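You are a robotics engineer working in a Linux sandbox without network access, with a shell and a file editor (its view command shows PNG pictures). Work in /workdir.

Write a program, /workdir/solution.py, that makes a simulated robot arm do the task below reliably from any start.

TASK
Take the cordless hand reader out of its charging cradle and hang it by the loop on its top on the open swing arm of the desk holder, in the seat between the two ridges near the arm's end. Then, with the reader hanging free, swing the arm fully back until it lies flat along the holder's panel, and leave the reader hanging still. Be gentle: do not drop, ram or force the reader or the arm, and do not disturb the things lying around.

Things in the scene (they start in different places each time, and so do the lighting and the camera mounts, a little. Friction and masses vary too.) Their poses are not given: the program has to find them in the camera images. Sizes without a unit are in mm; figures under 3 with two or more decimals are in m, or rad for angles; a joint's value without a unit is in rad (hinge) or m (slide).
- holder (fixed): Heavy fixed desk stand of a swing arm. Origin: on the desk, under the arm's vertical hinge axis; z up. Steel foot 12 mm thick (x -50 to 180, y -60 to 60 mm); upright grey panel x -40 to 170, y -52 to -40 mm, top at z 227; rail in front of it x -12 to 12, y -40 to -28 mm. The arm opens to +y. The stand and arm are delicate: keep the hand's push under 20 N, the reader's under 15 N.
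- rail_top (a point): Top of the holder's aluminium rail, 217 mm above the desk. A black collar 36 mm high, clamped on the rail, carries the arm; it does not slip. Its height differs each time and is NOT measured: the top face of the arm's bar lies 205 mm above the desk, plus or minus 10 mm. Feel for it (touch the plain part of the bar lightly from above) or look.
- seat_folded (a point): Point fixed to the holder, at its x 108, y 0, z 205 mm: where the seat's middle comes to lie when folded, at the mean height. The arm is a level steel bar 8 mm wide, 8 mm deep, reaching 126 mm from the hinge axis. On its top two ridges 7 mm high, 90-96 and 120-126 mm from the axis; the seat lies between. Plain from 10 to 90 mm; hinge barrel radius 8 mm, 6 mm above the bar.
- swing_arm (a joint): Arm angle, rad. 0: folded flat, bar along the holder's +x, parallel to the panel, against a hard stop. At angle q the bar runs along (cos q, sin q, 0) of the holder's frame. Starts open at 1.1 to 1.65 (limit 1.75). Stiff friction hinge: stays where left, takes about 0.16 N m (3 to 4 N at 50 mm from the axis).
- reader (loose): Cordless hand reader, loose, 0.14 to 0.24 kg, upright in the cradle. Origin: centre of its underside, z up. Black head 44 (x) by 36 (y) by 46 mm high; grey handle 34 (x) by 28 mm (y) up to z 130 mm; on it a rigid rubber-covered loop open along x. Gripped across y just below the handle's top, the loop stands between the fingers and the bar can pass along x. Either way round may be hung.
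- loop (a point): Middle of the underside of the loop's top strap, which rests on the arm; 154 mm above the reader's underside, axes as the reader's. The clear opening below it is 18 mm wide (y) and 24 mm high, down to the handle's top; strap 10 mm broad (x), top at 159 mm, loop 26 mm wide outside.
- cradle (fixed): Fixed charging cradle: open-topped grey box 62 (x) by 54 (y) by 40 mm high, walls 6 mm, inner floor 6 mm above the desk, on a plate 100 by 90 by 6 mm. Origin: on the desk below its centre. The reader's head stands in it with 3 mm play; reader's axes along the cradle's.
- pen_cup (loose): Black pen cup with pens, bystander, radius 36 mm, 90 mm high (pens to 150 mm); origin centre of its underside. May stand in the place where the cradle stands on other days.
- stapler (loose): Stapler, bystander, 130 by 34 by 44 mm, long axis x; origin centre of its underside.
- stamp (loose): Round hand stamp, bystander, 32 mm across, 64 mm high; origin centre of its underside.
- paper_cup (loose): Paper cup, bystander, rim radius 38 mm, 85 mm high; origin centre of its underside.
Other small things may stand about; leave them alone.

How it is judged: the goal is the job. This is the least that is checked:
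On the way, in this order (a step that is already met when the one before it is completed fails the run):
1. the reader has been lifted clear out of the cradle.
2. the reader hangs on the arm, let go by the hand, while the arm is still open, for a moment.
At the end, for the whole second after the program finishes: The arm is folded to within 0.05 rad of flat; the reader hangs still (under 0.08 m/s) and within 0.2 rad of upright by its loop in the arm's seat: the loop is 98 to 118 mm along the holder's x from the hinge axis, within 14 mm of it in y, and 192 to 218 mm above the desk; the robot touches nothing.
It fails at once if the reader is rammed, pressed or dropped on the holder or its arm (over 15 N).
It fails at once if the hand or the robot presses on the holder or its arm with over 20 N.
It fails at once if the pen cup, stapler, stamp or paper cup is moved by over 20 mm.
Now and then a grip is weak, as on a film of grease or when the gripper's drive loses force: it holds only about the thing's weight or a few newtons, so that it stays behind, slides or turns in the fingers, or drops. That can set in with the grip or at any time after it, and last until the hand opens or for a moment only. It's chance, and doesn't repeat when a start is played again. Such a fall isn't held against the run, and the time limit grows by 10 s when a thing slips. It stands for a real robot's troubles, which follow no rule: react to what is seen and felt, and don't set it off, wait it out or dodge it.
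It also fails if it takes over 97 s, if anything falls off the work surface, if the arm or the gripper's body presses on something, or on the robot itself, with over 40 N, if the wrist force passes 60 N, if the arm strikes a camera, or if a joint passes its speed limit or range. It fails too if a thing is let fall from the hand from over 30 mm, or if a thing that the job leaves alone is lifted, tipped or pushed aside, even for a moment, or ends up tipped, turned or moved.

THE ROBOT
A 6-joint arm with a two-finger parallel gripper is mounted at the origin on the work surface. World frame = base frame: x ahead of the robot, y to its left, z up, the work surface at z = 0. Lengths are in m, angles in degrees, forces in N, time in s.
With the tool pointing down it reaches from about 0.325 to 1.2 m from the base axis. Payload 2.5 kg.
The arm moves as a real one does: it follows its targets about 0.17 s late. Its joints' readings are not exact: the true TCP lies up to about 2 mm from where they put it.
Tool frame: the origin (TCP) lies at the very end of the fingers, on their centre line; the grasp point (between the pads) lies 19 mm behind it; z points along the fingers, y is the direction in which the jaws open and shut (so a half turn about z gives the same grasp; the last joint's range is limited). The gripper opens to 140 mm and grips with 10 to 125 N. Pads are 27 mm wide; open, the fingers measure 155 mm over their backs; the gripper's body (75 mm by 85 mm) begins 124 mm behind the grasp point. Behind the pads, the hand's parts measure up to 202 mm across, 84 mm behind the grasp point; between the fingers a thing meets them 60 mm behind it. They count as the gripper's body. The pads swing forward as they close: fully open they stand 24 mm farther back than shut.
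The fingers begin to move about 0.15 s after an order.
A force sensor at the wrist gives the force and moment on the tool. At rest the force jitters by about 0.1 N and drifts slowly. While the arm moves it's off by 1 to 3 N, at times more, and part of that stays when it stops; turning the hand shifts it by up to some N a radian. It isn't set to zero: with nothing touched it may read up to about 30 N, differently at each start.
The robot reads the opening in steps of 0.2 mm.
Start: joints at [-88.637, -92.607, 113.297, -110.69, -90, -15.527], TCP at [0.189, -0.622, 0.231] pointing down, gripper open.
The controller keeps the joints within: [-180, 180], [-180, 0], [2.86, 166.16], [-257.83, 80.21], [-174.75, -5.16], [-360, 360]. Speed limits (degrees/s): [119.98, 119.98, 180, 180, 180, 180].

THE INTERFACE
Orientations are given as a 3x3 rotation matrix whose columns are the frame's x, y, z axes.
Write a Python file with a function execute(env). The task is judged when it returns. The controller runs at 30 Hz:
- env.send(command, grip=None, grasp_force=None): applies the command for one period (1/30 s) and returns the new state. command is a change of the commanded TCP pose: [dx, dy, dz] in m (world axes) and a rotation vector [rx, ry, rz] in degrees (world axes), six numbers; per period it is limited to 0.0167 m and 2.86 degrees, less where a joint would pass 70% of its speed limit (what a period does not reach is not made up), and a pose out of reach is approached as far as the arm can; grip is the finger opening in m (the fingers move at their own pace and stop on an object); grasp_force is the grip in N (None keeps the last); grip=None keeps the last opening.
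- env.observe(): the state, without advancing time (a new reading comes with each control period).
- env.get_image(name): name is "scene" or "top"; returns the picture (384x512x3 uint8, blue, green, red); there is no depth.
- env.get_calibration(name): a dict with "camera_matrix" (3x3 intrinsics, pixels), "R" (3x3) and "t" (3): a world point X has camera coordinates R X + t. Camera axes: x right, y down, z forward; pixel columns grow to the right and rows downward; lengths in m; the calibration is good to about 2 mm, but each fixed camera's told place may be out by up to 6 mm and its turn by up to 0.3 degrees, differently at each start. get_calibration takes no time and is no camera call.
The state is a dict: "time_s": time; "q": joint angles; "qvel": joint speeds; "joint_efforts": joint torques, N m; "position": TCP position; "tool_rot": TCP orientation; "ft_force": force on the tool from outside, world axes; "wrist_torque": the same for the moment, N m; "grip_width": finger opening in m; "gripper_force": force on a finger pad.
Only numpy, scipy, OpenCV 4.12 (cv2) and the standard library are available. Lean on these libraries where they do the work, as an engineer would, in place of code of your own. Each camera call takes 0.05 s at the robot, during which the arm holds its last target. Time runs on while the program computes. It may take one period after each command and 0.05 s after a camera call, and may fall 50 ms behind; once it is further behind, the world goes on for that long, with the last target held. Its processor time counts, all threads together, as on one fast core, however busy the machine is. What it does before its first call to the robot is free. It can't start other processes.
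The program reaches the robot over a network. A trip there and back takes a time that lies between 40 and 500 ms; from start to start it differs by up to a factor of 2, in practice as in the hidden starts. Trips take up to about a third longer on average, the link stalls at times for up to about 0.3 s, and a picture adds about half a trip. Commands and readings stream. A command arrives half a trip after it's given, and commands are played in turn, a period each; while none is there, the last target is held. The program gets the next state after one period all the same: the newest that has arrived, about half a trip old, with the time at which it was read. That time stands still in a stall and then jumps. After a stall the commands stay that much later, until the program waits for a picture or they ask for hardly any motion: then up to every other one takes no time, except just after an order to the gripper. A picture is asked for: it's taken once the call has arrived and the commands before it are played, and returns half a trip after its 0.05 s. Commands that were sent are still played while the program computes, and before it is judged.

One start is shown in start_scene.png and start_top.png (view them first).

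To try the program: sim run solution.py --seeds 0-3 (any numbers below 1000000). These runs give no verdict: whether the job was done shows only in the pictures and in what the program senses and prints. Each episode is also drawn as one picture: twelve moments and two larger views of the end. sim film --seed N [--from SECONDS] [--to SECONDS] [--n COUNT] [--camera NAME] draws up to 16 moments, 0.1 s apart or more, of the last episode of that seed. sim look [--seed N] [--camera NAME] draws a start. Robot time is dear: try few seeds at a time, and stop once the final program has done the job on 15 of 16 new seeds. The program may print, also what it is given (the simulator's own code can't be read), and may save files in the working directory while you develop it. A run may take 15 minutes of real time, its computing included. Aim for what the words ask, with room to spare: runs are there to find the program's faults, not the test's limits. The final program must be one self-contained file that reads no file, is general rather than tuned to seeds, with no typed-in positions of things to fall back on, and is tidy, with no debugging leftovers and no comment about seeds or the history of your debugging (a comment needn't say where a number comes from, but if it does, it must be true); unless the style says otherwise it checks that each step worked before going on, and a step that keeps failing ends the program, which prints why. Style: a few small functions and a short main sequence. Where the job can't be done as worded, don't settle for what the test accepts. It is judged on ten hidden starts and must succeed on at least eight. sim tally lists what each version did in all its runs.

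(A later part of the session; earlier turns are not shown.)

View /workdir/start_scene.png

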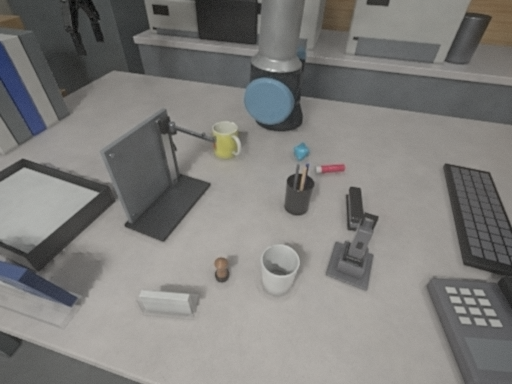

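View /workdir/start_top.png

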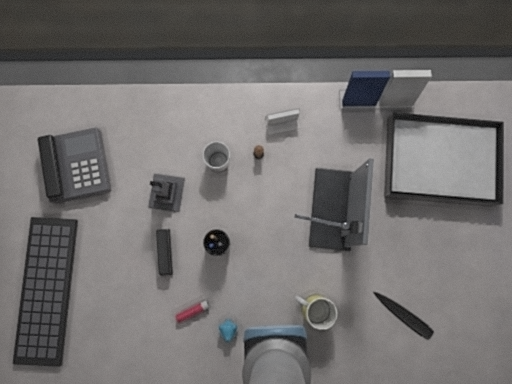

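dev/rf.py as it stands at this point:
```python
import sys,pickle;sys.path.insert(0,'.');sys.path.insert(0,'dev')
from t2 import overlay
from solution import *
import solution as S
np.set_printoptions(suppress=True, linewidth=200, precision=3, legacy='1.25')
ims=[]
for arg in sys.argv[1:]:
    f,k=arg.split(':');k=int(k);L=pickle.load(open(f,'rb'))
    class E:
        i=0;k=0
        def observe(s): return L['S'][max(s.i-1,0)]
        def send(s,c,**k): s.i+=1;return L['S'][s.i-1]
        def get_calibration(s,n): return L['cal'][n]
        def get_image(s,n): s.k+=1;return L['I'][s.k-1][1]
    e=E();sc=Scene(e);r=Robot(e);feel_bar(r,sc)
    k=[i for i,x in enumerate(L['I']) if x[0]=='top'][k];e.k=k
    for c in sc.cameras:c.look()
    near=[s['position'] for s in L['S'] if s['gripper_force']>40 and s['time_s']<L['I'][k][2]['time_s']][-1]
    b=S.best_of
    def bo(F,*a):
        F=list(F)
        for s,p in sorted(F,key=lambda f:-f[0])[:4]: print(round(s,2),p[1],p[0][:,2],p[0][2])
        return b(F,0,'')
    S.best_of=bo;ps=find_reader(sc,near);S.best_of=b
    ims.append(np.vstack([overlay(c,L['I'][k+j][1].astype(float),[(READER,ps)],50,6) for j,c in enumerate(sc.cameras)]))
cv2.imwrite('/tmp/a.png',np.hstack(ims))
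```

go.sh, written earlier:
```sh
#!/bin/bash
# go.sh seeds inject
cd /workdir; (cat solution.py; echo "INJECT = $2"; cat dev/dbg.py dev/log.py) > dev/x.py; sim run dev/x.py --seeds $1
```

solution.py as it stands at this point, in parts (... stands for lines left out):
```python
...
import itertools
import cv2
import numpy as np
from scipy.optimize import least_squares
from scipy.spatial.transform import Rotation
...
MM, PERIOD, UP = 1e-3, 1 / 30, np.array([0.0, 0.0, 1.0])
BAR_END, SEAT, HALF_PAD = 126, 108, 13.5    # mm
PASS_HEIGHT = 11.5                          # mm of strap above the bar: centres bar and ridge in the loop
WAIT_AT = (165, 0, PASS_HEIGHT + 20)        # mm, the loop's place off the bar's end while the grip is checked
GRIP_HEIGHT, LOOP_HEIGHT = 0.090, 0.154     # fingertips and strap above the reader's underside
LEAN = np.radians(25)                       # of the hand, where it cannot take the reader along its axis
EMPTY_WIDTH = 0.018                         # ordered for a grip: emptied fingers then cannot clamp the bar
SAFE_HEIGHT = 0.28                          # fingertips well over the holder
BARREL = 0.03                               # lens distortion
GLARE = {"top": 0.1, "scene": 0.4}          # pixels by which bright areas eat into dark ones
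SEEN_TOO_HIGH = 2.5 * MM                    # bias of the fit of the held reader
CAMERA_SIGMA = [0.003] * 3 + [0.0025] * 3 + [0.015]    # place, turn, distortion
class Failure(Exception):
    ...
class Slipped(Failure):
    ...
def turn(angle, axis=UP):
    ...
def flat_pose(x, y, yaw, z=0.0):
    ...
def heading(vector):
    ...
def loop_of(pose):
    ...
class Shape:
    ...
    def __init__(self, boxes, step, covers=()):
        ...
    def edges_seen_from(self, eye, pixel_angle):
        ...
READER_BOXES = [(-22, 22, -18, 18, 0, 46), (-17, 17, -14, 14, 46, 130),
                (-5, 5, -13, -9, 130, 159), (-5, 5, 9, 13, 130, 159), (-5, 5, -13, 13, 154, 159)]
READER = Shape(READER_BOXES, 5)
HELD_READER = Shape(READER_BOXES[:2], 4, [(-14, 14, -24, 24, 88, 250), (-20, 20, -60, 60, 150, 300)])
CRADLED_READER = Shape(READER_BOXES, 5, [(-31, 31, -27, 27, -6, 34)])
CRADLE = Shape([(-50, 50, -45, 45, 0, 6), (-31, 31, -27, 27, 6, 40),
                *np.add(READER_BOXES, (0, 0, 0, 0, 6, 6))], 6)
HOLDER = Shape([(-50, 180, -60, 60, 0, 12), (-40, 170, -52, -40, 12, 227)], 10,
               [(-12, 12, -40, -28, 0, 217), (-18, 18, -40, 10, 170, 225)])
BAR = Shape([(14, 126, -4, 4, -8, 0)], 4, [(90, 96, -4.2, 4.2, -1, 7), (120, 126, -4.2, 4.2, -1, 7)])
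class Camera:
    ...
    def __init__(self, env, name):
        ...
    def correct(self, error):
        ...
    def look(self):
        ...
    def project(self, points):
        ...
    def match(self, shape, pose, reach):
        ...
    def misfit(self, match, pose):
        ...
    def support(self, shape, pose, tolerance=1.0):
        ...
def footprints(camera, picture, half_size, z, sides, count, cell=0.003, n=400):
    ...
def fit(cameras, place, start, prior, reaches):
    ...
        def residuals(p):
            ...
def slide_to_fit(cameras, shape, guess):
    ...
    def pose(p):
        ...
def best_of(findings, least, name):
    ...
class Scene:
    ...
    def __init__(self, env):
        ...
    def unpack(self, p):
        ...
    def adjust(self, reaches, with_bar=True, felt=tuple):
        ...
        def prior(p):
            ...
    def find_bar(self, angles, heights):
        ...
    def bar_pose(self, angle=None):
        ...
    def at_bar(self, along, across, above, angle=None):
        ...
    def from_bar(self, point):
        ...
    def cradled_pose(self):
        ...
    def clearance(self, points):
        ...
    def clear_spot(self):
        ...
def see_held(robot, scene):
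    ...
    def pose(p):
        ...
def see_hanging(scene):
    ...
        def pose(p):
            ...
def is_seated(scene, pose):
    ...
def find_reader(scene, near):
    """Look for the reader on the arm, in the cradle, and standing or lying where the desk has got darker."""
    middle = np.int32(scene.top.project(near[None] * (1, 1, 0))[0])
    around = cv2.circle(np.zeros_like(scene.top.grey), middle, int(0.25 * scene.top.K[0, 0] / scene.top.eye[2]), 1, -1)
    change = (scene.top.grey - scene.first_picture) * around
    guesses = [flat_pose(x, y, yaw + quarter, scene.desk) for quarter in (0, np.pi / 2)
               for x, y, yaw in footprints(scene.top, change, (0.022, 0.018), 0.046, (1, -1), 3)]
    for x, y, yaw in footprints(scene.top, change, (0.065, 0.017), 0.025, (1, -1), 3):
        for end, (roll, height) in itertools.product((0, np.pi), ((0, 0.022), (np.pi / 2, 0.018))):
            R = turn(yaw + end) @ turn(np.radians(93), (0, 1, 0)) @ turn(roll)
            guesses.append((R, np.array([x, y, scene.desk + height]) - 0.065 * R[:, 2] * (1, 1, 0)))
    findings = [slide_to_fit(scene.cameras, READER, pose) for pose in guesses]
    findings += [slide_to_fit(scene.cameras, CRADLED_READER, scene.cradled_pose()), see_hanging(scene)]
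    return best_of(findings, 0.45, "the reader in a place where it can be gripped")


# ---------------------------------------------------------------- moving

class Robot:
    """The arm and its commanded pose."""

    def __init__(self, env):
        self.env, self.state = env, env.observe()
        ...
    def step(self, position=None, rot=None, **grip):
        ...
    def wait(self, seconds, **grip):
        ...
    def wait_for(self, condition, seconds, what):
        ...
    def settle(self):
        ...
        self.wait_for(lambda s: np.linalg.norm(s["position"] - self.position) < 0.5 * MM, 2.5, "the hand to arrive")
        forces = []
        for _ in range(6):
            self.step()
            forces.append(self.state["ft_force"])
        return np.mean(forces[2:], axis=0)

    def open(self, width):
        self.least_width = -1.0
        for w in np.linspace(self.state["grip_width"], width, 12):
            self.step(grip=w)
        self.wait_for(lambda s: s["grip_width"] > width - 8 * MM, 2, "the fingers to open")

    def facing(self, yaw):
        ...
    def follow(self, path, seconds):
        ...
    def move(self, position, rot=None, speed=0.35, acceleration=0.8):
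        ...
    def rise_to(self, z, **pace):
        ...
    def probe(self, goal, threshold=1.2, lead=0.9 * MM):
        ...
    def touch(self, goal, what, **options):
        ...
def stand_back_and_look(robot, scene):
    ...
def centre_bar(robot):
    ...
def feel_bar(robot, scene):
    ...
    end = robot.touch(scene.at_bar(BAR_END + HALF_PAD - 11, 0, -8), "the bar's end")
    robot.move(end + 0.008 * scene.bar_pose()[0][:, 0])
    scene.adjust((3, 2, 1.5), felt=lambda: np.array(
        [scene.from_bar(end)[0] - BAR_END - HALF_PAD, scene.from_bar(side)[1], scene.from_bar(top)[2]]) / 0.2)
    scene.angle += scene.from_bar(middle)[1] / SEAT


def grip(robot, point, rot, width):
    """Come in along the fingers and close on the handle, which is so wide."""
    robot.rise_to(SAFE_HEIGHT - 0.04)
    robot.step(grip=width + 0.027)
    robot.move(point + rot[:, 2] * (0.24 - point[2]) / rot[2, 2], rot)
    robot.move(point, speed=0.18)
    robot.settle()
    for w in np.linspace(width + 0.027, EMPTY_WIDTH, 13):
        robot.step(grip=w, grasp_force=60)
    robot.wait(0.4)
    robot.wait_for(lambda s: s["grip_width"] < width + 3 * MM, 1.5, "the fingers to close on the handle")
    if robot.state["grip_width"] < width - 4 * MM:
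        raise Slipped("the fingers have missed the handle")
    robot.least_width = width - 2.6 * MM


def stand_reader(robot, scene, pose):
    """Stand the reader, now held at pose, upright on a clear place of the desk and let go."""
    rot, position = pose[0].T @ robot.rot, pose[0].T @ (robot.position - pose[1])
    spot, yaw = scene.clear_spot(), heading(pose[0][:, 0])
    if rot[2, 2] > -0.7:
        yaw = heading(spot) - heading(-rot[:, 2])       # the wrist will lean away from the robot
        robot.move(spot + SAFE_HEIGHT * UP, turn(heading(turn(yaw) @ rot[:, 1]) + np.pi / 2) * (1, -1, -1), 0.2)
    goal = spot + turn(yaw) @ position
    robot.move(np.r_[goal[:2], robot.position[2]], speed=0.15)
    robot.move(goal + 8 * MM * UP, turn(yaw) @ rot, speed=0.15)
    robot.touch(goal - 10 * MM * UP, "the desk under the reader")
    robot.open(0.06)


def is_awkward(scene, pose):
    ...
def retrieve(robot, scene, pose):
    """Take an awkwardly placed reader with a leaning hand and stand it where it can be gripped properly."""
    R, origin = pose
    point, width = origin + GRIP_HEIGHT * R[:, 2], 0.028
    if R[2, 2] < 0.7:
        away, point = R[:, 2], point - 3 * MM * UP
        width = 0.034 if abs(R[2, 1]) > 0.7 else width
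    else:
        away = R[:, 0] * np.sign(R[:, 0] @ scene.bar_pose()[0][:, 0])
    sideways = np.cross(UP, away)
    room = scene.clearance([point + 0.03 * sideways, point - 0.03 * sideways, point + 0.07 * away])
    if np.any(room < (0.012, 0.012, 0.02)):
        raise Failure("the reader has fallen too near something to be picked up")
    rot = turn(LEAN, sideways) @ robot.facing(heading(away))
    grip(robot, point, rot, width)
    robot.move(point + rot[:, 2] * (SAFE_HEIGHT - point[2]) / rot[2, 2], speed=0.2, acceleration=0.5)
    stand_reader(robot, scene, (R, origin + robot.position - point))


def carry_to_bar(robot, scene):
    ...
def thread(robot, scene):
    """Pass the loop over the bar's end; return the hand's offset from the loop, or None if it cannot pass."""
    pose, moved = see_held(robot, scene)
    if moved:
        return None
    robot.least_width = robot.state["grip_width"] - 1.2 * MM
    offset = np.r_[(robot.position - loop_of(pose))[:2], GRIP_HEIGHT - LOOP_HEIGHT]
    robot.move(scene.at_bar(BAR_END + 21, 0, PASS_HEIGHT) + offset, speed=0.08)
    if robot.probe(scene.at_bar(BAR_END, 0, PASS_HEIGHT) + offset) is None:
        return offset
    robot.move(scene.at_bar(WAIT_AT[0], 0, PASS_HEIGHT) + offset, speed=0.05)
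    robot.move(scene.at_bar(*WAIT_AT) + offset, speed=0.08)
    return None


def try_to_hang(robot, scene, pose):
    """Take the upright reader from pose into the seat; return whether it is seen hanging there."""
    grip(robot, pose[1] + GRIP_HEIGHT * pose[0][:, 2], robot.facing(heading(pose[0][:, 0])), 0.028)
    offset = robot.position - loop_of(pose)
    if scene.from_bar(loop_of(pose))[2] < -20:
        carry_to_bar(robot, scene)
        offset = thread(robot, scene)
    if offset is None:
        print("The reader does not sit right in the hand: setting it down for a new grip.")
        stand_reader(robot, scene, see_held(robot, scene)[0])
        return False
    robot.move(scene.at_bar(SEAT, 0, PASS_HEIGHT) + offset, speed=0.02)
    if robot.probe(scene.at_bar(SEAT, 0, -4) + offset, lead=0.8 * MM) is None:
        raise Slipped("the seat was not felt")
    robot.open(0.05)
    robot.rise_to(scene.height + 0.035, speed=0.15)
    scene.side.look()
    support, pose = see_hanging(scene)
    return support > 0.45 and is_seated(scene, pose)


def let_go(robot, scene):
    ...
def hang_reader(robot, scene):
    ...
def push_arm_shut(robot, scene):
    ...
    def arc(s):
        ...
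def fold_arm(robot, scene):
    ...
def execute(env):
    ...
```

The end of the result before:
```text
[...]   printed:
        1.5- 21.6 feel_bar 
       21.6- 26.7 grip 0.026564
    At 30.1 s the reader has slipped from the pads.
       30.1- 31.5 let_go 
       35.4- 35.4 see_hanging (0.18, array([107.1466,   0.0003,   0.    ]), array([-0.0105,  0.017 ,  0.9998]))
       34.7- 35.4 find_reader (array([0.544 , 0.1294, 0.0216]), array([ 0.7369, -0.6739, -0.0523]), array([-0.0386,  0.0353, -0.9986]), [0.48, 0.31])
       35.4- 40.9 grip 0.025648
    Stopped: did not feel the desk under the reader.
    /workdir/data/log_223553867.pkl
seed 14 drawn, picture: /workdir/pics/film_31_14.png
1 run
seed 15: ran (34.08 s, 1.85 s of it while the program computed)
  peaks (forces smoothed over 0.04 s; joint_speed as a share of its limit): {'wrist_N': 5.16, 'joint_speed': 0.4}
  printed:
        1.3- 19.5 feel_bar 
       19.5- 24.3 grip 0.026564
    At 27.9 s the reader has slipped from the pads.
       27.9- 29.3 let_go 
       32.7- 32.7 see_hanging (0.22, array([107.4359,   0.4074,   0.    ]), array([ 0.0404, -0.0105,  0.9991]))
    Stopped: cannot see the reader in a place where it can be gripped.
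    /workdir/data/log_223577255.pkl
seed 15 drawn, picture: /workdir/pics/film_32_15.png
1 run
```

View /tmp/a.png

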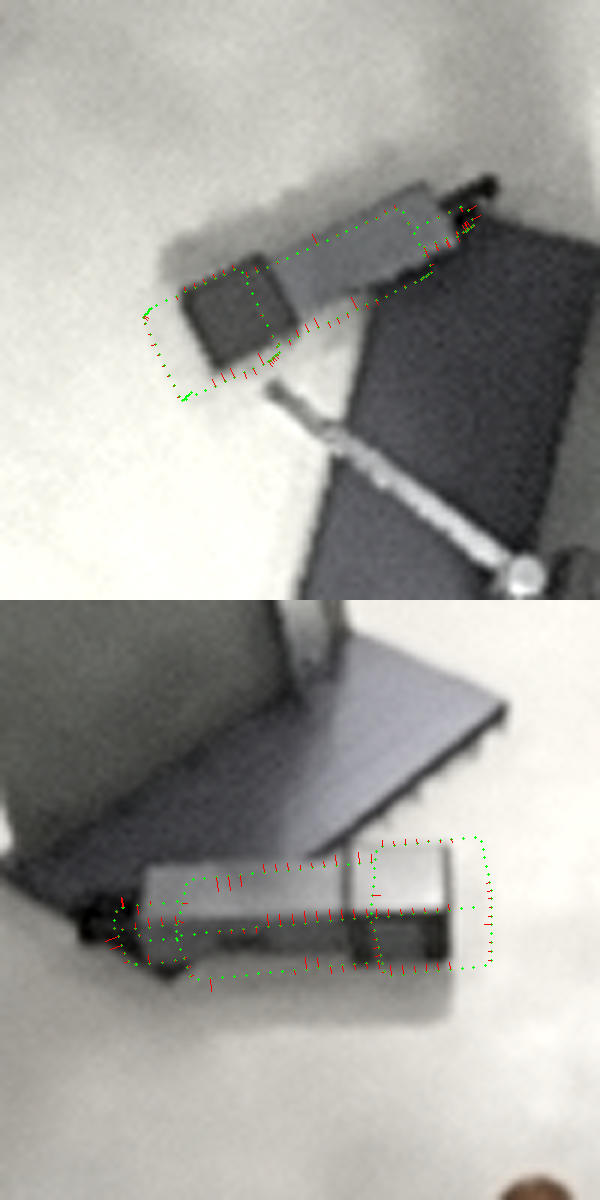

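```bash
cd /workdir; python3 dev/rf.py data/log_223553867.pkl:1 data/log_223577255.pkl:1
```

View /tmp/a.png

View /workdir/pics/film_31_14.png

View /workdir/pics/film_32_15.png

```text
0.48 [0.544 0.129 0.022] [ 0.737 -0.674 -0.052] [-0.999  0.    -0.052]
0.44 [0.542 0.128 0.018] [ 0.735 -0.676 -0.052] [-0.     0.999 -0.052]
0.39 [0.608 0.274 0.006] [0. 0. 1.] [0. 0. 1.]
0.39 [0.507 0.151 0.022] [ 0.803 -0.594 -0.052] [-0.999  0.    -0.052]
0.44 [0.59  0.148 0.018] [ 0.028 -0.998 -0.052] [-0.     0.999 -0.052]
0.4 [0.589 0.147 0.022] [ 0.03  -0.998 -0.052] [-0.999  0.    -0.052]
0.37 [ 0.616  0.302 -0.   ] [0. 0. 1.] [0. 0. 1.]
0.35 [ 0.617  0.306 -0.   ] [0. 0. 1.] [0. 0. 1.]
```

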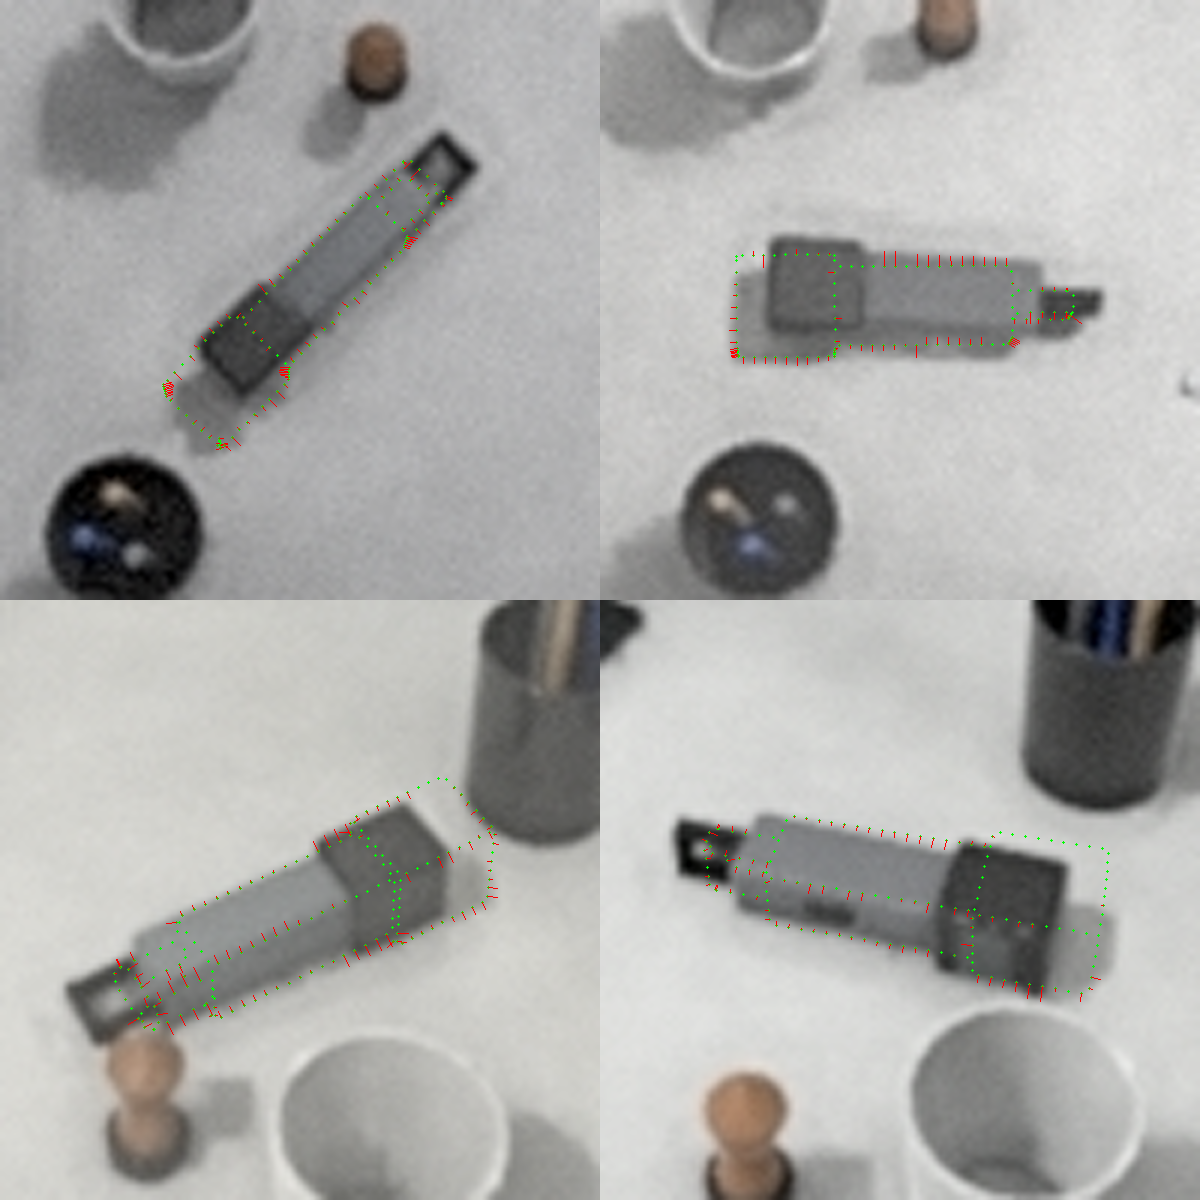

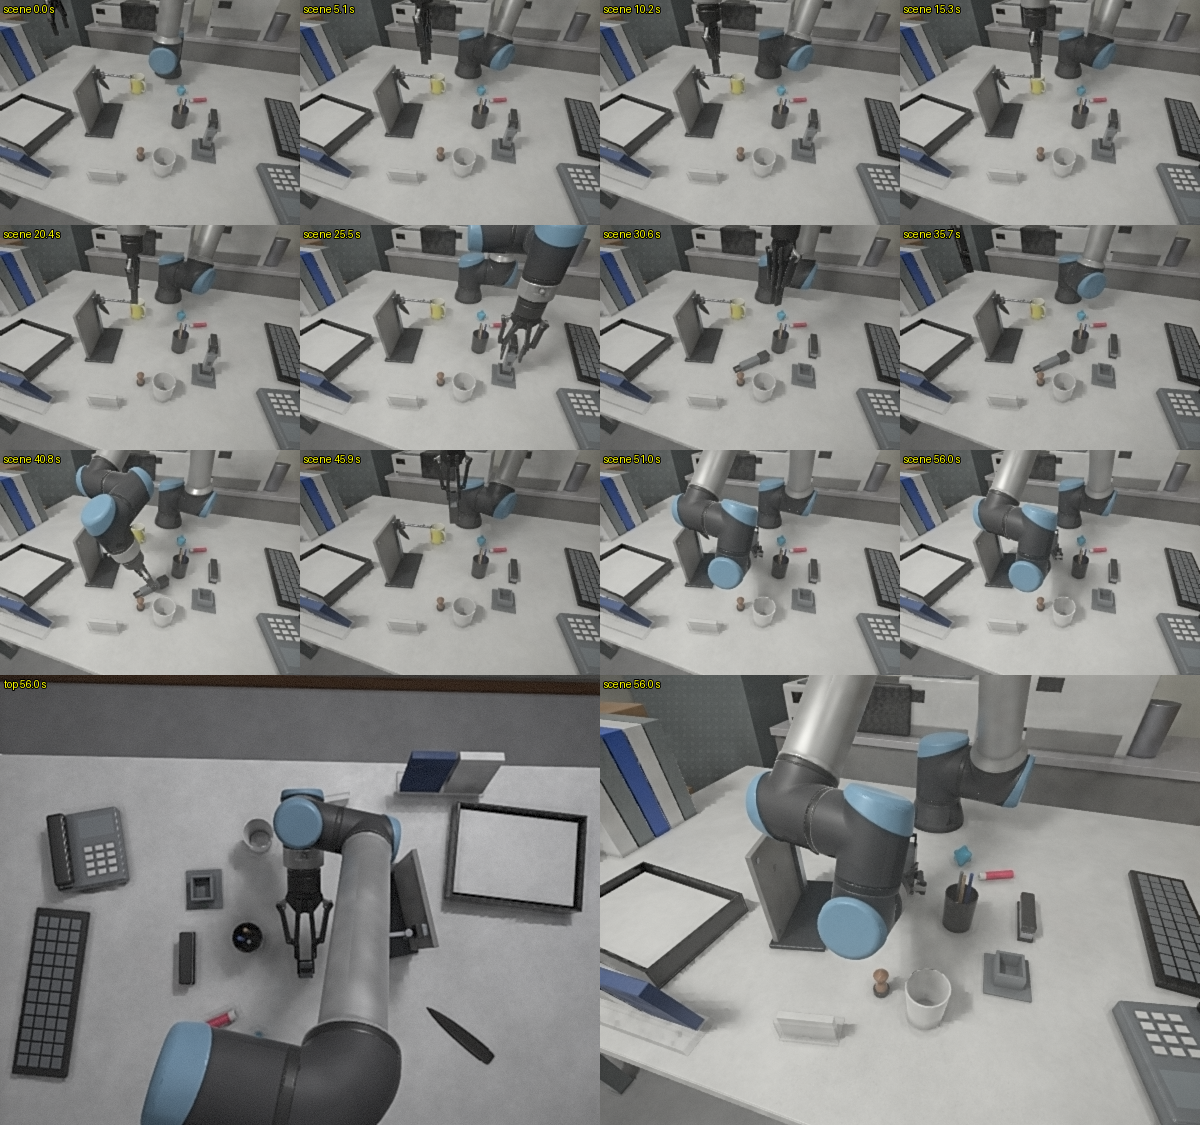

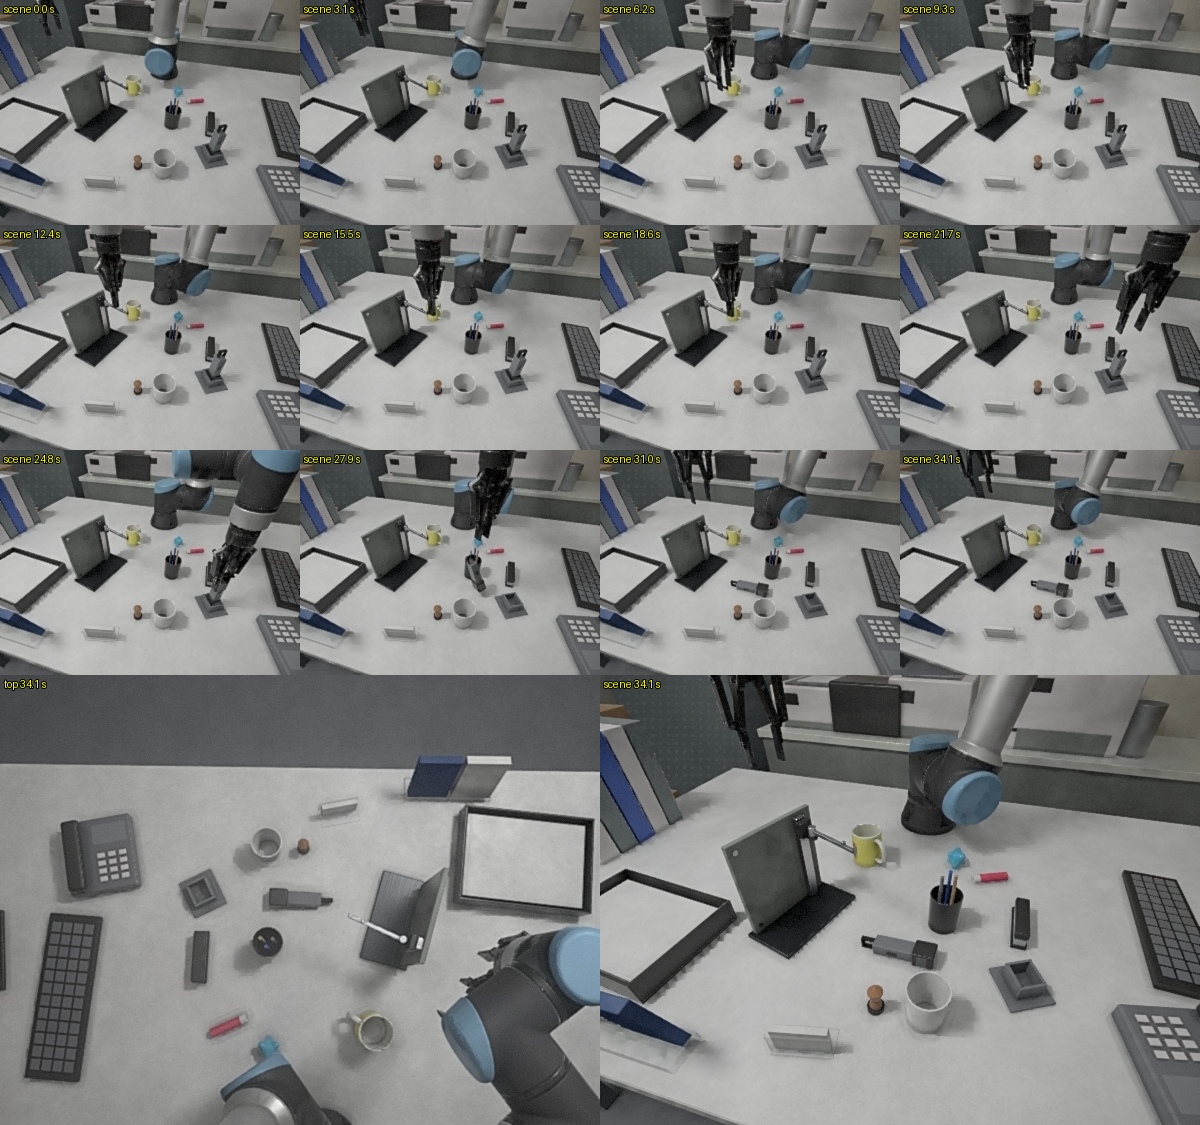

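```bash
cd /workdir; python3 - <<'E'
s=open('solution.py').read()
def rep(a,b):
    global s
    assert s.count(a)==1,a
    s=s.replace(a,b)
a=s.index("    guesses = [flat_pose(x, y, yaw + quarter");b=s.index("# ---------------------------------------------------------------- moving")
s=s[:a]+'''    standing = [(turn(quarter), (0, 0, 0)) for quarter in (0, np.pi / 2)]
    lying = [(turn(end) @ turn(np.radians(93), (0, 1, 0)) @ turn(roll), (-65 * np.cos(end), 0, height))
             for end in (0, np.pi) for roll, height in ((0, 22), (np.pi / 2, 18))]
    shifts = list(itertools.product(range(-24, 25, 6), (-7, 0, 7), [0]))    # its shadow displaces the footprint
    guesses = [(turn(yaw) @ R, (x, y, scene.desk) + turn(yaw) @ np.add(origin, shift) * MM)
               for half_size, z, attitudes in (((0.022, 0.018), 0.046, standing), ((0.065, 0.017), 0.025, lying))
               for x, y, yaw in footprints(scene.top, change, half_size, z, (1, -1), 2)
               for R, origin in attitudes for shift in shifts]
    guesses.sort(key=lambda pose: -sum(camera.support(READER, pose, 1.5) for camera in scene.cameras))
    findings = [slide_to_fit(scene.cameras, READER, pose) for pose in guesses[:10]]
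    findings += [slide_to_fit(scene.cameras, CRADLED_READER, scene.cradled_pose()), see_hanging(scene)]
    return best_of(findings, 0.53, "the reader in a place where it can be gripped")


'''+s[b:]
rep("robot.least_width = width - 2.6 * MM","robot.least_width = robot.state[\"grip_width\"] - 1.2 * MM")
open('solution.py','w').write(s)
E
time OMP_NUM_THREADS=1 python3 dev/rf.py data/log_223553867.pkl:1 data/log_223577255.pkl:1 data/log_223335580.pkl:1 data/log_223470592.pkl:1 data/log_223400330.pkl:1
```

View /tmp/a.png

```text
0.71 [0.561 0.116 0.022] [ 0.72  -0.692 -0.052] [-0.999  0.    -0.052]
0.71 [0.561 0.116 0.022] [ 0.72  -0.692 -0.052] [-0.999  0.    -0.052]
0.7 [0.561 0.116 0.022] [ 0.721 -0.691 -0.052] [-0.999  0.    -0.052]
0.7 [0.561 0.117 0.022] [ 0.72  -0.693 -0.052] [-0.999  0.    -0.052]
0.67 [0.6   0.135 0.022] [-0.004 -0.999 -0.052] [-0.999  0.    -0.052]
0.67 [0.6   0.135 0.022] [-0.003 -0.999 -0.052] [-0.999  0.    -0.052]
0.62 [0.592 0.134 0.018] [ 0.022 -0.998 -0.052] [-0.     0.999 -0.052]
0.62 [0.592 0.134 0.018] [ 0.023 -0.998 -0.052] [-0.     0.999 -0.052]
0.74 [ 0.559 -0.077  0.018] [ 0.413 -0.909 -0.052] [-0.     0.999 -0.052]
0.73 [ 0.559 -0.077  0.018] [ 0.415 -0.908 -0.052] [-0.     0.999 -0.052]
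0.73 [ 0.559 -0.077  0.018] [ 0.414 -0.909 -0.052] [-0.     0.999 -0.052]
0.73 [ 0.559 -0.077  0.018] [ 0.417 -0.907 -0.052] [-0.     0.999 -0.052]
0.7 [ 0.553 -0.037 -0.001] [0. 0. 1.] [0. 0. 1.]
0.7 [ 0.553 -0.037 -0.001] [0. 0. 1.] [0. 0. 1.]
0.66 [ 0.549 -0.036 -0.001] [0. 0. 1.] [0. 0. 1.]
0.61 [ 0.547 -0.042 -0.001] [0. 0. 1.] [0. 0. 1.]
0.73 [0.571 0.293 0.005] [0. 0. 1.] [0. 0. 1.]
0.53 [0.378 0.293 0.021] [ 0.962  0.267 -0.052] [-0.999  0.    -0.052]
0.52 [0.37  0.299 0.017] [ 0.973  0.223 -0.052] [-0.     0.999 -0.052]
0.51 [0.381 0.294 0.021] [ 0.963  0.266 -0.052] [-0.999  0.    -0.052]

real	0m10.843s
user	0m10.700s
sys	0m0.136s
```

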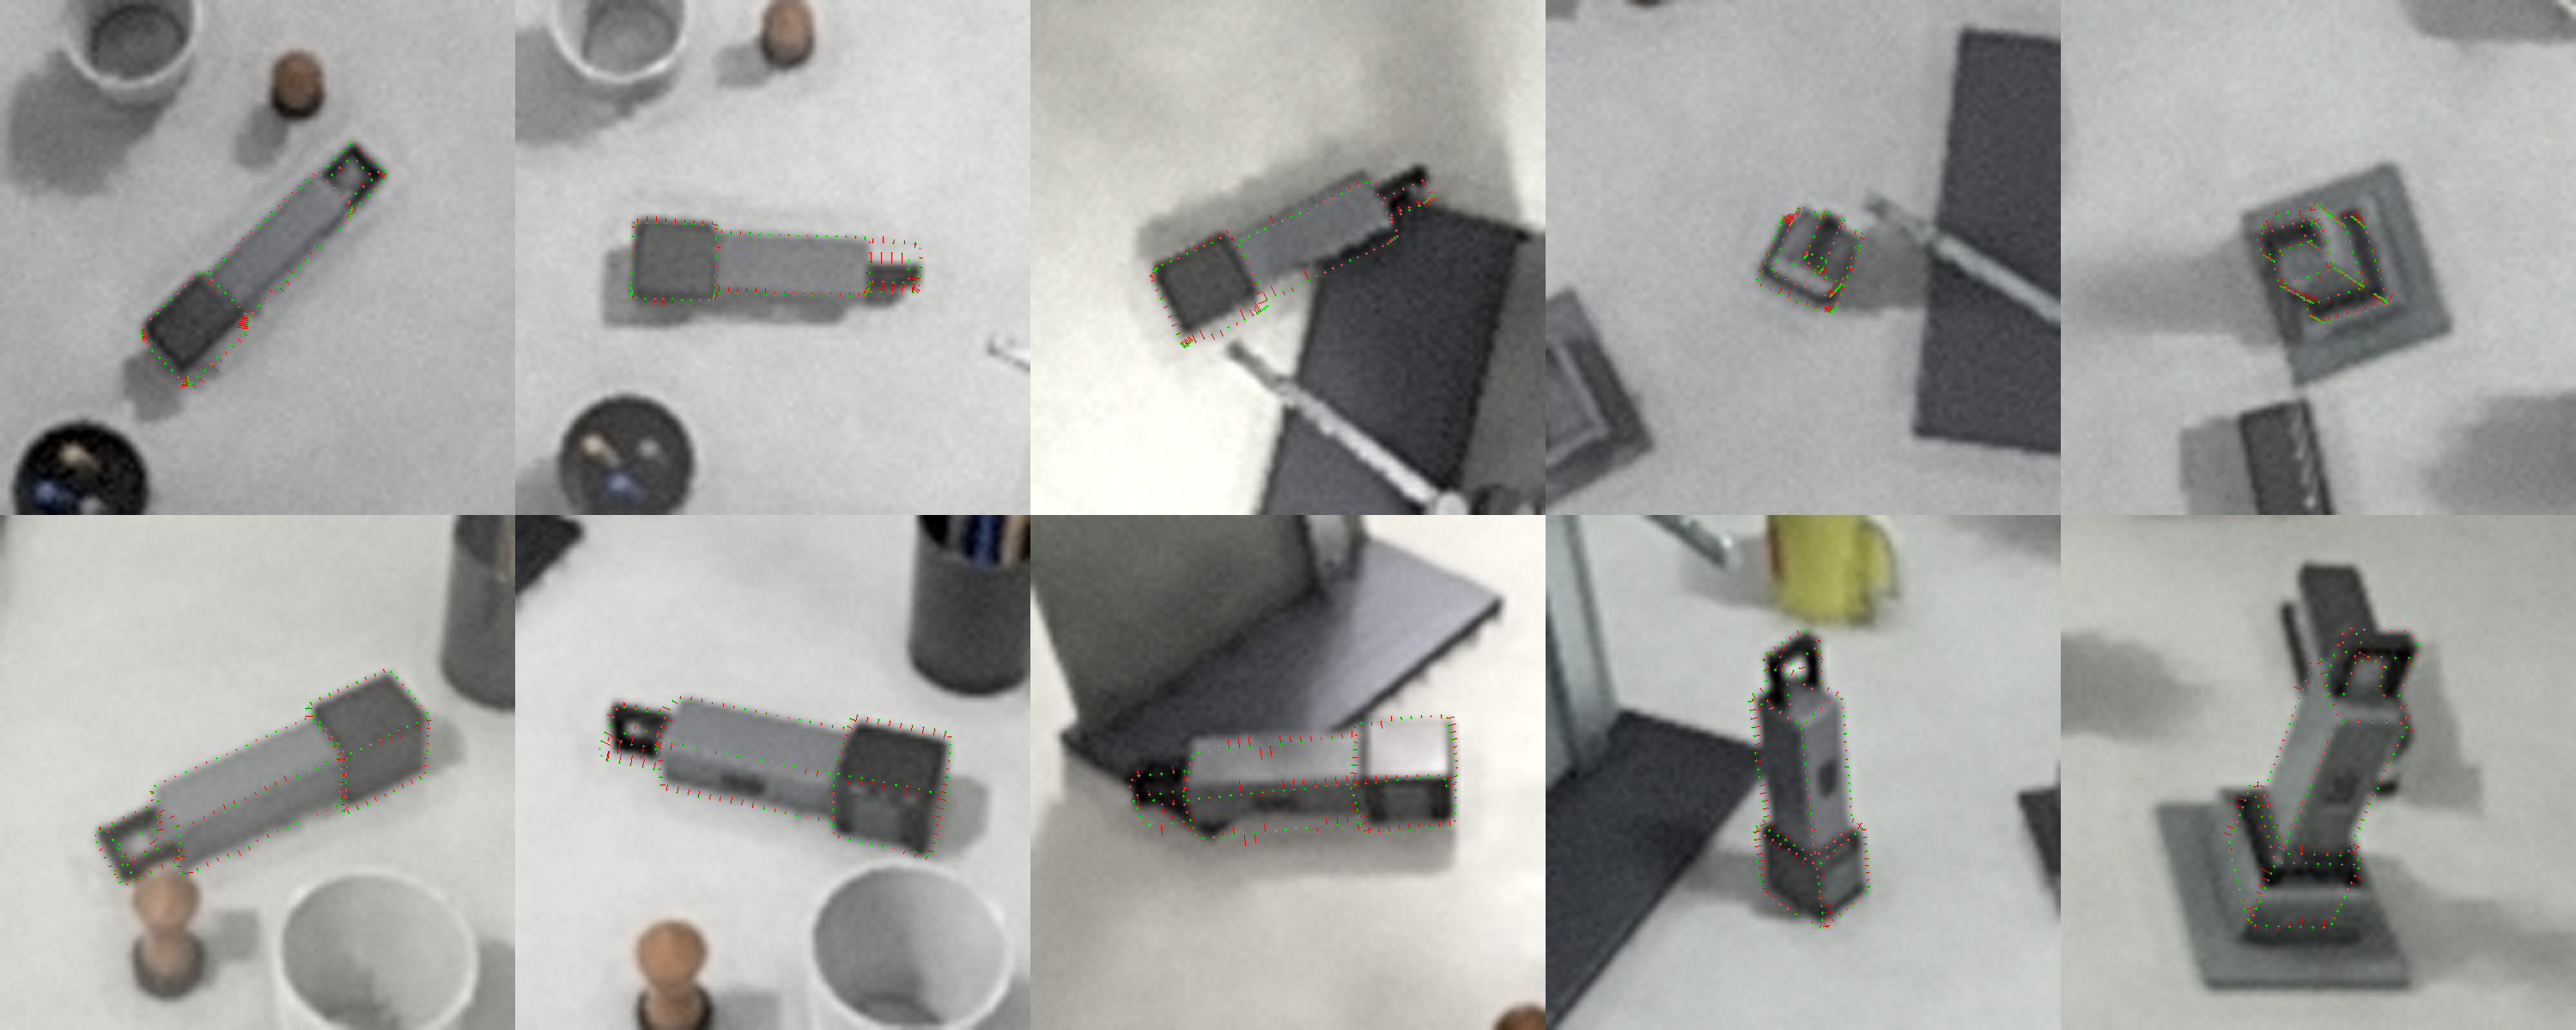

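```bash
cd /workdir; python3 - <<'E'
s=open('solution.py').read()
def rep(a,b):
    global s
    assert s.count(a)==1,a
    s=s.replace(a,b)
a=s.index("def grip(");b=s.index("def stand_reader")
s=s[:a]+'''def grip(robot, point, rot, widest=0.028):
    """Come in along the fingers and close on the handle."""
    robot.rise_to(SAFE_HEIGHT - 0.04)
    robot.step(grip=0.058)
    robot.move(point + rot[:, 2] * (SAFE_HEIGHT - 0.04 - point[2]) / rot[2, 2], rot)
    robot.move(point, speed=0.18)
    robot.settle()
    for width in np.linspace(0.058, EMPTY_WIDTH, 14):
        robot.step(grip=width, grasp_force=60)
    robot.wait_for(lambda s: s["grip_width"] < widest + 2 * MM, 1.5, "the fingers to close on the handle")
    robot.settle()
    if robot.state["grip_width"] < 0.023:
        raise Slipped("the fingers have missed the handle")
    robot.least_width = min(robot.state["grip_width"], widest - 1.5 * MM) - 1.2 * MM


'''+s[b:]
rep('''    point, width = origin + GRIP_HEIGHT * R[:, 2], 0.028
''','''    point = origin + GRIP_HEIGHT * R[:, 2]
''')
rep('''        width = 0.034 if abs(R[2, 1]) > 0.7 else width
''','')
rep("grip(robot, point, rot, width)","grip(robot, point, rot, widest=0.034)")
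rep("robot.facing(heading(pose[0][:, 0])), 0.028)","robot.facing(heading(pose[0][:, 0])))")
rep("point + 0.03 * sideways, point - 0.03 * sideways","point + 0.033 * sideways, point - 0.033 * sideways")
rep("findings, 0.53,","findings, 0.55,")
rep('''    robot.least_width = robot.state["grip_width"] - 1.2 * MM
    offset''','''    robot.watch_grip()
    offset''')
rep('''    robot.least_width = min(robot.state["grip_width"], widest - 1.5 * MM) - 1.2 * MM
''','''    robot.watch_grip()
''')
rep('''    def open(self, width):''','''    def watch_grip(self):
        """From now on, raise Slipped if the pads slide from the handle onto the narrower loop."""
        self.least_width = min(self.state["grip_width"], 26.5 * MM) - 1.2 * MM

    def open(self, width):''')
open('solution.py','w').write(s)
E
dev/go.sh 14-15 "(3.1,8,0.032)"; dev/go.sh 16 "(2.5,1,0.030)";  dev/go.sh 17 "(15.5,6,0.030)"
```

```text
seed 14: stopped at 89.85 s: the force at the wrist passed 60 N (89.85 s, 3.97 s of it while the program computed)
  peaks (forces smoothed over 0.04 s; joint_speed as a share of its limit): {'wrist_N': 63.35, 'joint_speed': 0.55}
  printed:
        1.4- 21.4 feel_bar 
       21.4- 26.6 grip 0.026564
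    At 30.1 s the reader has slipped from the pads.
       30.1- 31.5 let_go 
       35.8- 35.8 see_hanging (0.19, array([107.2139,  -0.3399,   0.    ]), array([-0.0127,  0.0144,  0.9998]))
       34.5- 35.8 find_reader (array([0.5687, 0.1463, 0.0176]), array([-0.5036, -0.8624, -0.0523]), array([ 0.8636, -0.5043, -0.    ]), [0.67, 0.59])
       35.8- 41.0 grip 0.031373
       43.4- 51.3 stand_reader (array([ 0.4123,  0.0162, -0.0004]), array([ -11.2734,  -64.177 ,  108.2477,  -66.6024, -102.53  ,  174.8597]))
       56.0- 56.0 see_hanging (0.2, array([107.3634,  -0.0818,   0.    ]), array([-0.0138,  0.0147,  0.9998]))
       54.7- 56.0 find_reader (array([ 0.4175,  0.0148, -0.0004]), array([0., 0., 1.]), array([-0.0806,  0.9967,  0.    ]), [0.65, 0.74])
       56.0- 60.7 grip 0.026564
       64.9- 65.9 see_held (False, array([ -0.0765,   0.6464, -89.6936]), array([-0.0011,  0.0094,  1.    ]), 0.7)
       83.7- 83.7 see_hanging (0.66, array([106.989 ,  -1.0433,   0.    ]), array([0.0222, 0.0045, 0.9997]))
    Stopped: the hand has met something on its way.
    /workdir/data/log_223700637.pkl
seed 15: ran (37.08 s, 2.46 s of it while the program computed)
  peaks (forces smoothed over 0.04 s; joint_speed as a share of its limit): {'wrist_N': 43.14, 'joint_speed': 0.4}
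  printed:
        1.3- 19.6 feel_bar 
       19.6- 24.3 grip 0.026564
    At 27.8 s the reader has slipped from the pads.
       27.8- 29.2 let_go 
       33.4- 33.4 see_hanging (0.24, array([107.807 ,   0.6761,   0.    ]), array([ 0.0422, -0.012 ,  0.999 ]))
       32.0- 33.4 find_reader (array([0.5685, 0.148 , 0.0215]), array([-0.2463, -0.9678, -0.0523]), array([ 0.0129,  0.0507, -0.9986]), [0.6, 0.59])
    Stopped: the hand has met something on its way.
    /workdir/data/log_223664036.pkl
seed 14 drawn, picture: /workdir/pics/film_34_14.png
seed 15 drawn, picture: /workdir/pics/film_34_15.png
2 run
seed 16: ran (89.08 s, 3.21 s of it while the program computed)
  peaks (forces smoothed over 0.04 s; joint_speed as a share of its limit): {'wrist_N': 9.2, 'joint_speed': 0.52}
  printed:
        1.3- 18.8 feel_bar 
       18.8- 23.7 grip 0.026564
       29.1- 30.0 see_held (False, array([  0.5973,   2.7   , -93.9817]), array([-0.0028, -0.0126,  0.9999]), 0.57)
    The reader does not sit right in the hand: setting it down for a new grip.
       37.9- 39.0 see_held (True, array([  0.5034,   2.2757, -94.3952]), array([-0.0026, -0.0119,  0.9999]), 0.54)
       39.0- 43.9 stand_reader (array([ 0.46 ,  0.018, -0.001]), array([ -19.5381, -106.0831,  139.4482, -123.4481,  -90.689 ,   82.9314]))
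       48.5- 48.5 see_hanging (0.21, array([110.2382,  -1.9823,   0.    ]), array([-0.042 , -0.0058,  0.9991]))
       47.2- 48.5 find_reader (array([ 0.4595,  0.0156, -0.001 ]), array([0., 0., 1.]), array([0.2219, 0.9751, 0.    ]), [0.76, 0.61])
       48.5- 52.9 grip 0.026564
       57.1- 58.0 see_held (False, array([  0.524 ,   2.3686, -88.5878]), array([-0.0021, -0.0093,  1.    ]), 0.55)
       73.8- 73.8 see_hanging (0.73, array([108.4191,  -1.7628,   0.    ]), array([0.0349, 0.0008, 0.9994]))
       73.8- 85.1 push_arm_shut 
       87.7- 87.7 see_hanging (0.65, array([107.8449,   2.8767,   0.    ]), array([0.0204, 0.0139, 0.9997]))
    Done: the reader is seen in the seat, the arm at -0.01 rad.
    /workdir/data/log_223763389.pkl
seed 16 drawn, picture: /workdir/pics/film_35_16.png
1 run
seed 17: stopped at 107.01 s: out of time (107.01 s, 5.16 s of it while the program computed)
  peaks (forces smoothed over 0.04 s; joint_speed as a share of its limit): {'wrist_N': 6.74, 'joint_speed': 0.56}
  printed:
        1.5- 20.9 feel_bar 
       20.9- 26.0 grip 0.026564
    At 27.8 s the reader has slipped from the pads.
       27.8- 29.1 let_go 
       34.7- 34.7 see_hanging (0.17, array([108.0633,   1.2209,   0.    ]), array([ 0.01  , -0.0079,  0.9999]))
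       33.4- 34.7 find_reader (array([0.5814, 0.2963, 0.0052]), array([0., 0., 1.]), array([-0.8814,  0.4724,  0.    ]), [0.69, 0.68])
       34.7- 40.4 grip 0.026564
    At 43.5 s the reader has slipped from the pads.
       43.5- 44.9 let_go 
       49.8- 49.8 see_hanging (0.19, array([107.7345,   1.5916,   0.    ]), array([0.0227, 0.0011, 0.9997]))
       48.6- 49.8 find_reader (array([0.5005, 0.338 , 0.0172]), array([ 0.2007,  0.9783, -0.0523]), array([-0.9796,  0.201 , -0.    ]), [0.69, 0.69])
       49.8- 57.5 grip 0.031373
       59.8- 69.7 stand_reader (array([ 0.5825, -0.017 , -0.0008]), array([ -12.6486,  -51.6204,   86.0343,  -56.7495, -100.1694,   -4.1496]))
       74.4- 74.4 see_hanging (0.18, array([108.064 ,   1.3593,   0.    ]), array([ 0.0363, -0.0139,  0.9992]))
       73.0- 74.4 find_reader (array([ 0.5849, -0.0168, -0.0008]), array([0., 0., 1.]), array([0.0072, 1.    , 0.    ]), [0.76, 0.72])
       74.4- 79.1 grip 0.026564
       83.1- 84.1 see_held (False, array([  0.4709,   1.0794, -88.4016]), array([0.0064, 0.0147, 0.9999]), 0.61)
      101.3-101.3 see_hanging (0.71, array([107.4342,  -1.2831,   0.    ]), array([0.0341, 0.0186, 0.9992]))
    /workdir/data/log_223855860.pkl
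seed 17 drawn, picture: /workdir/pics/film_36_17.png
1 run
```

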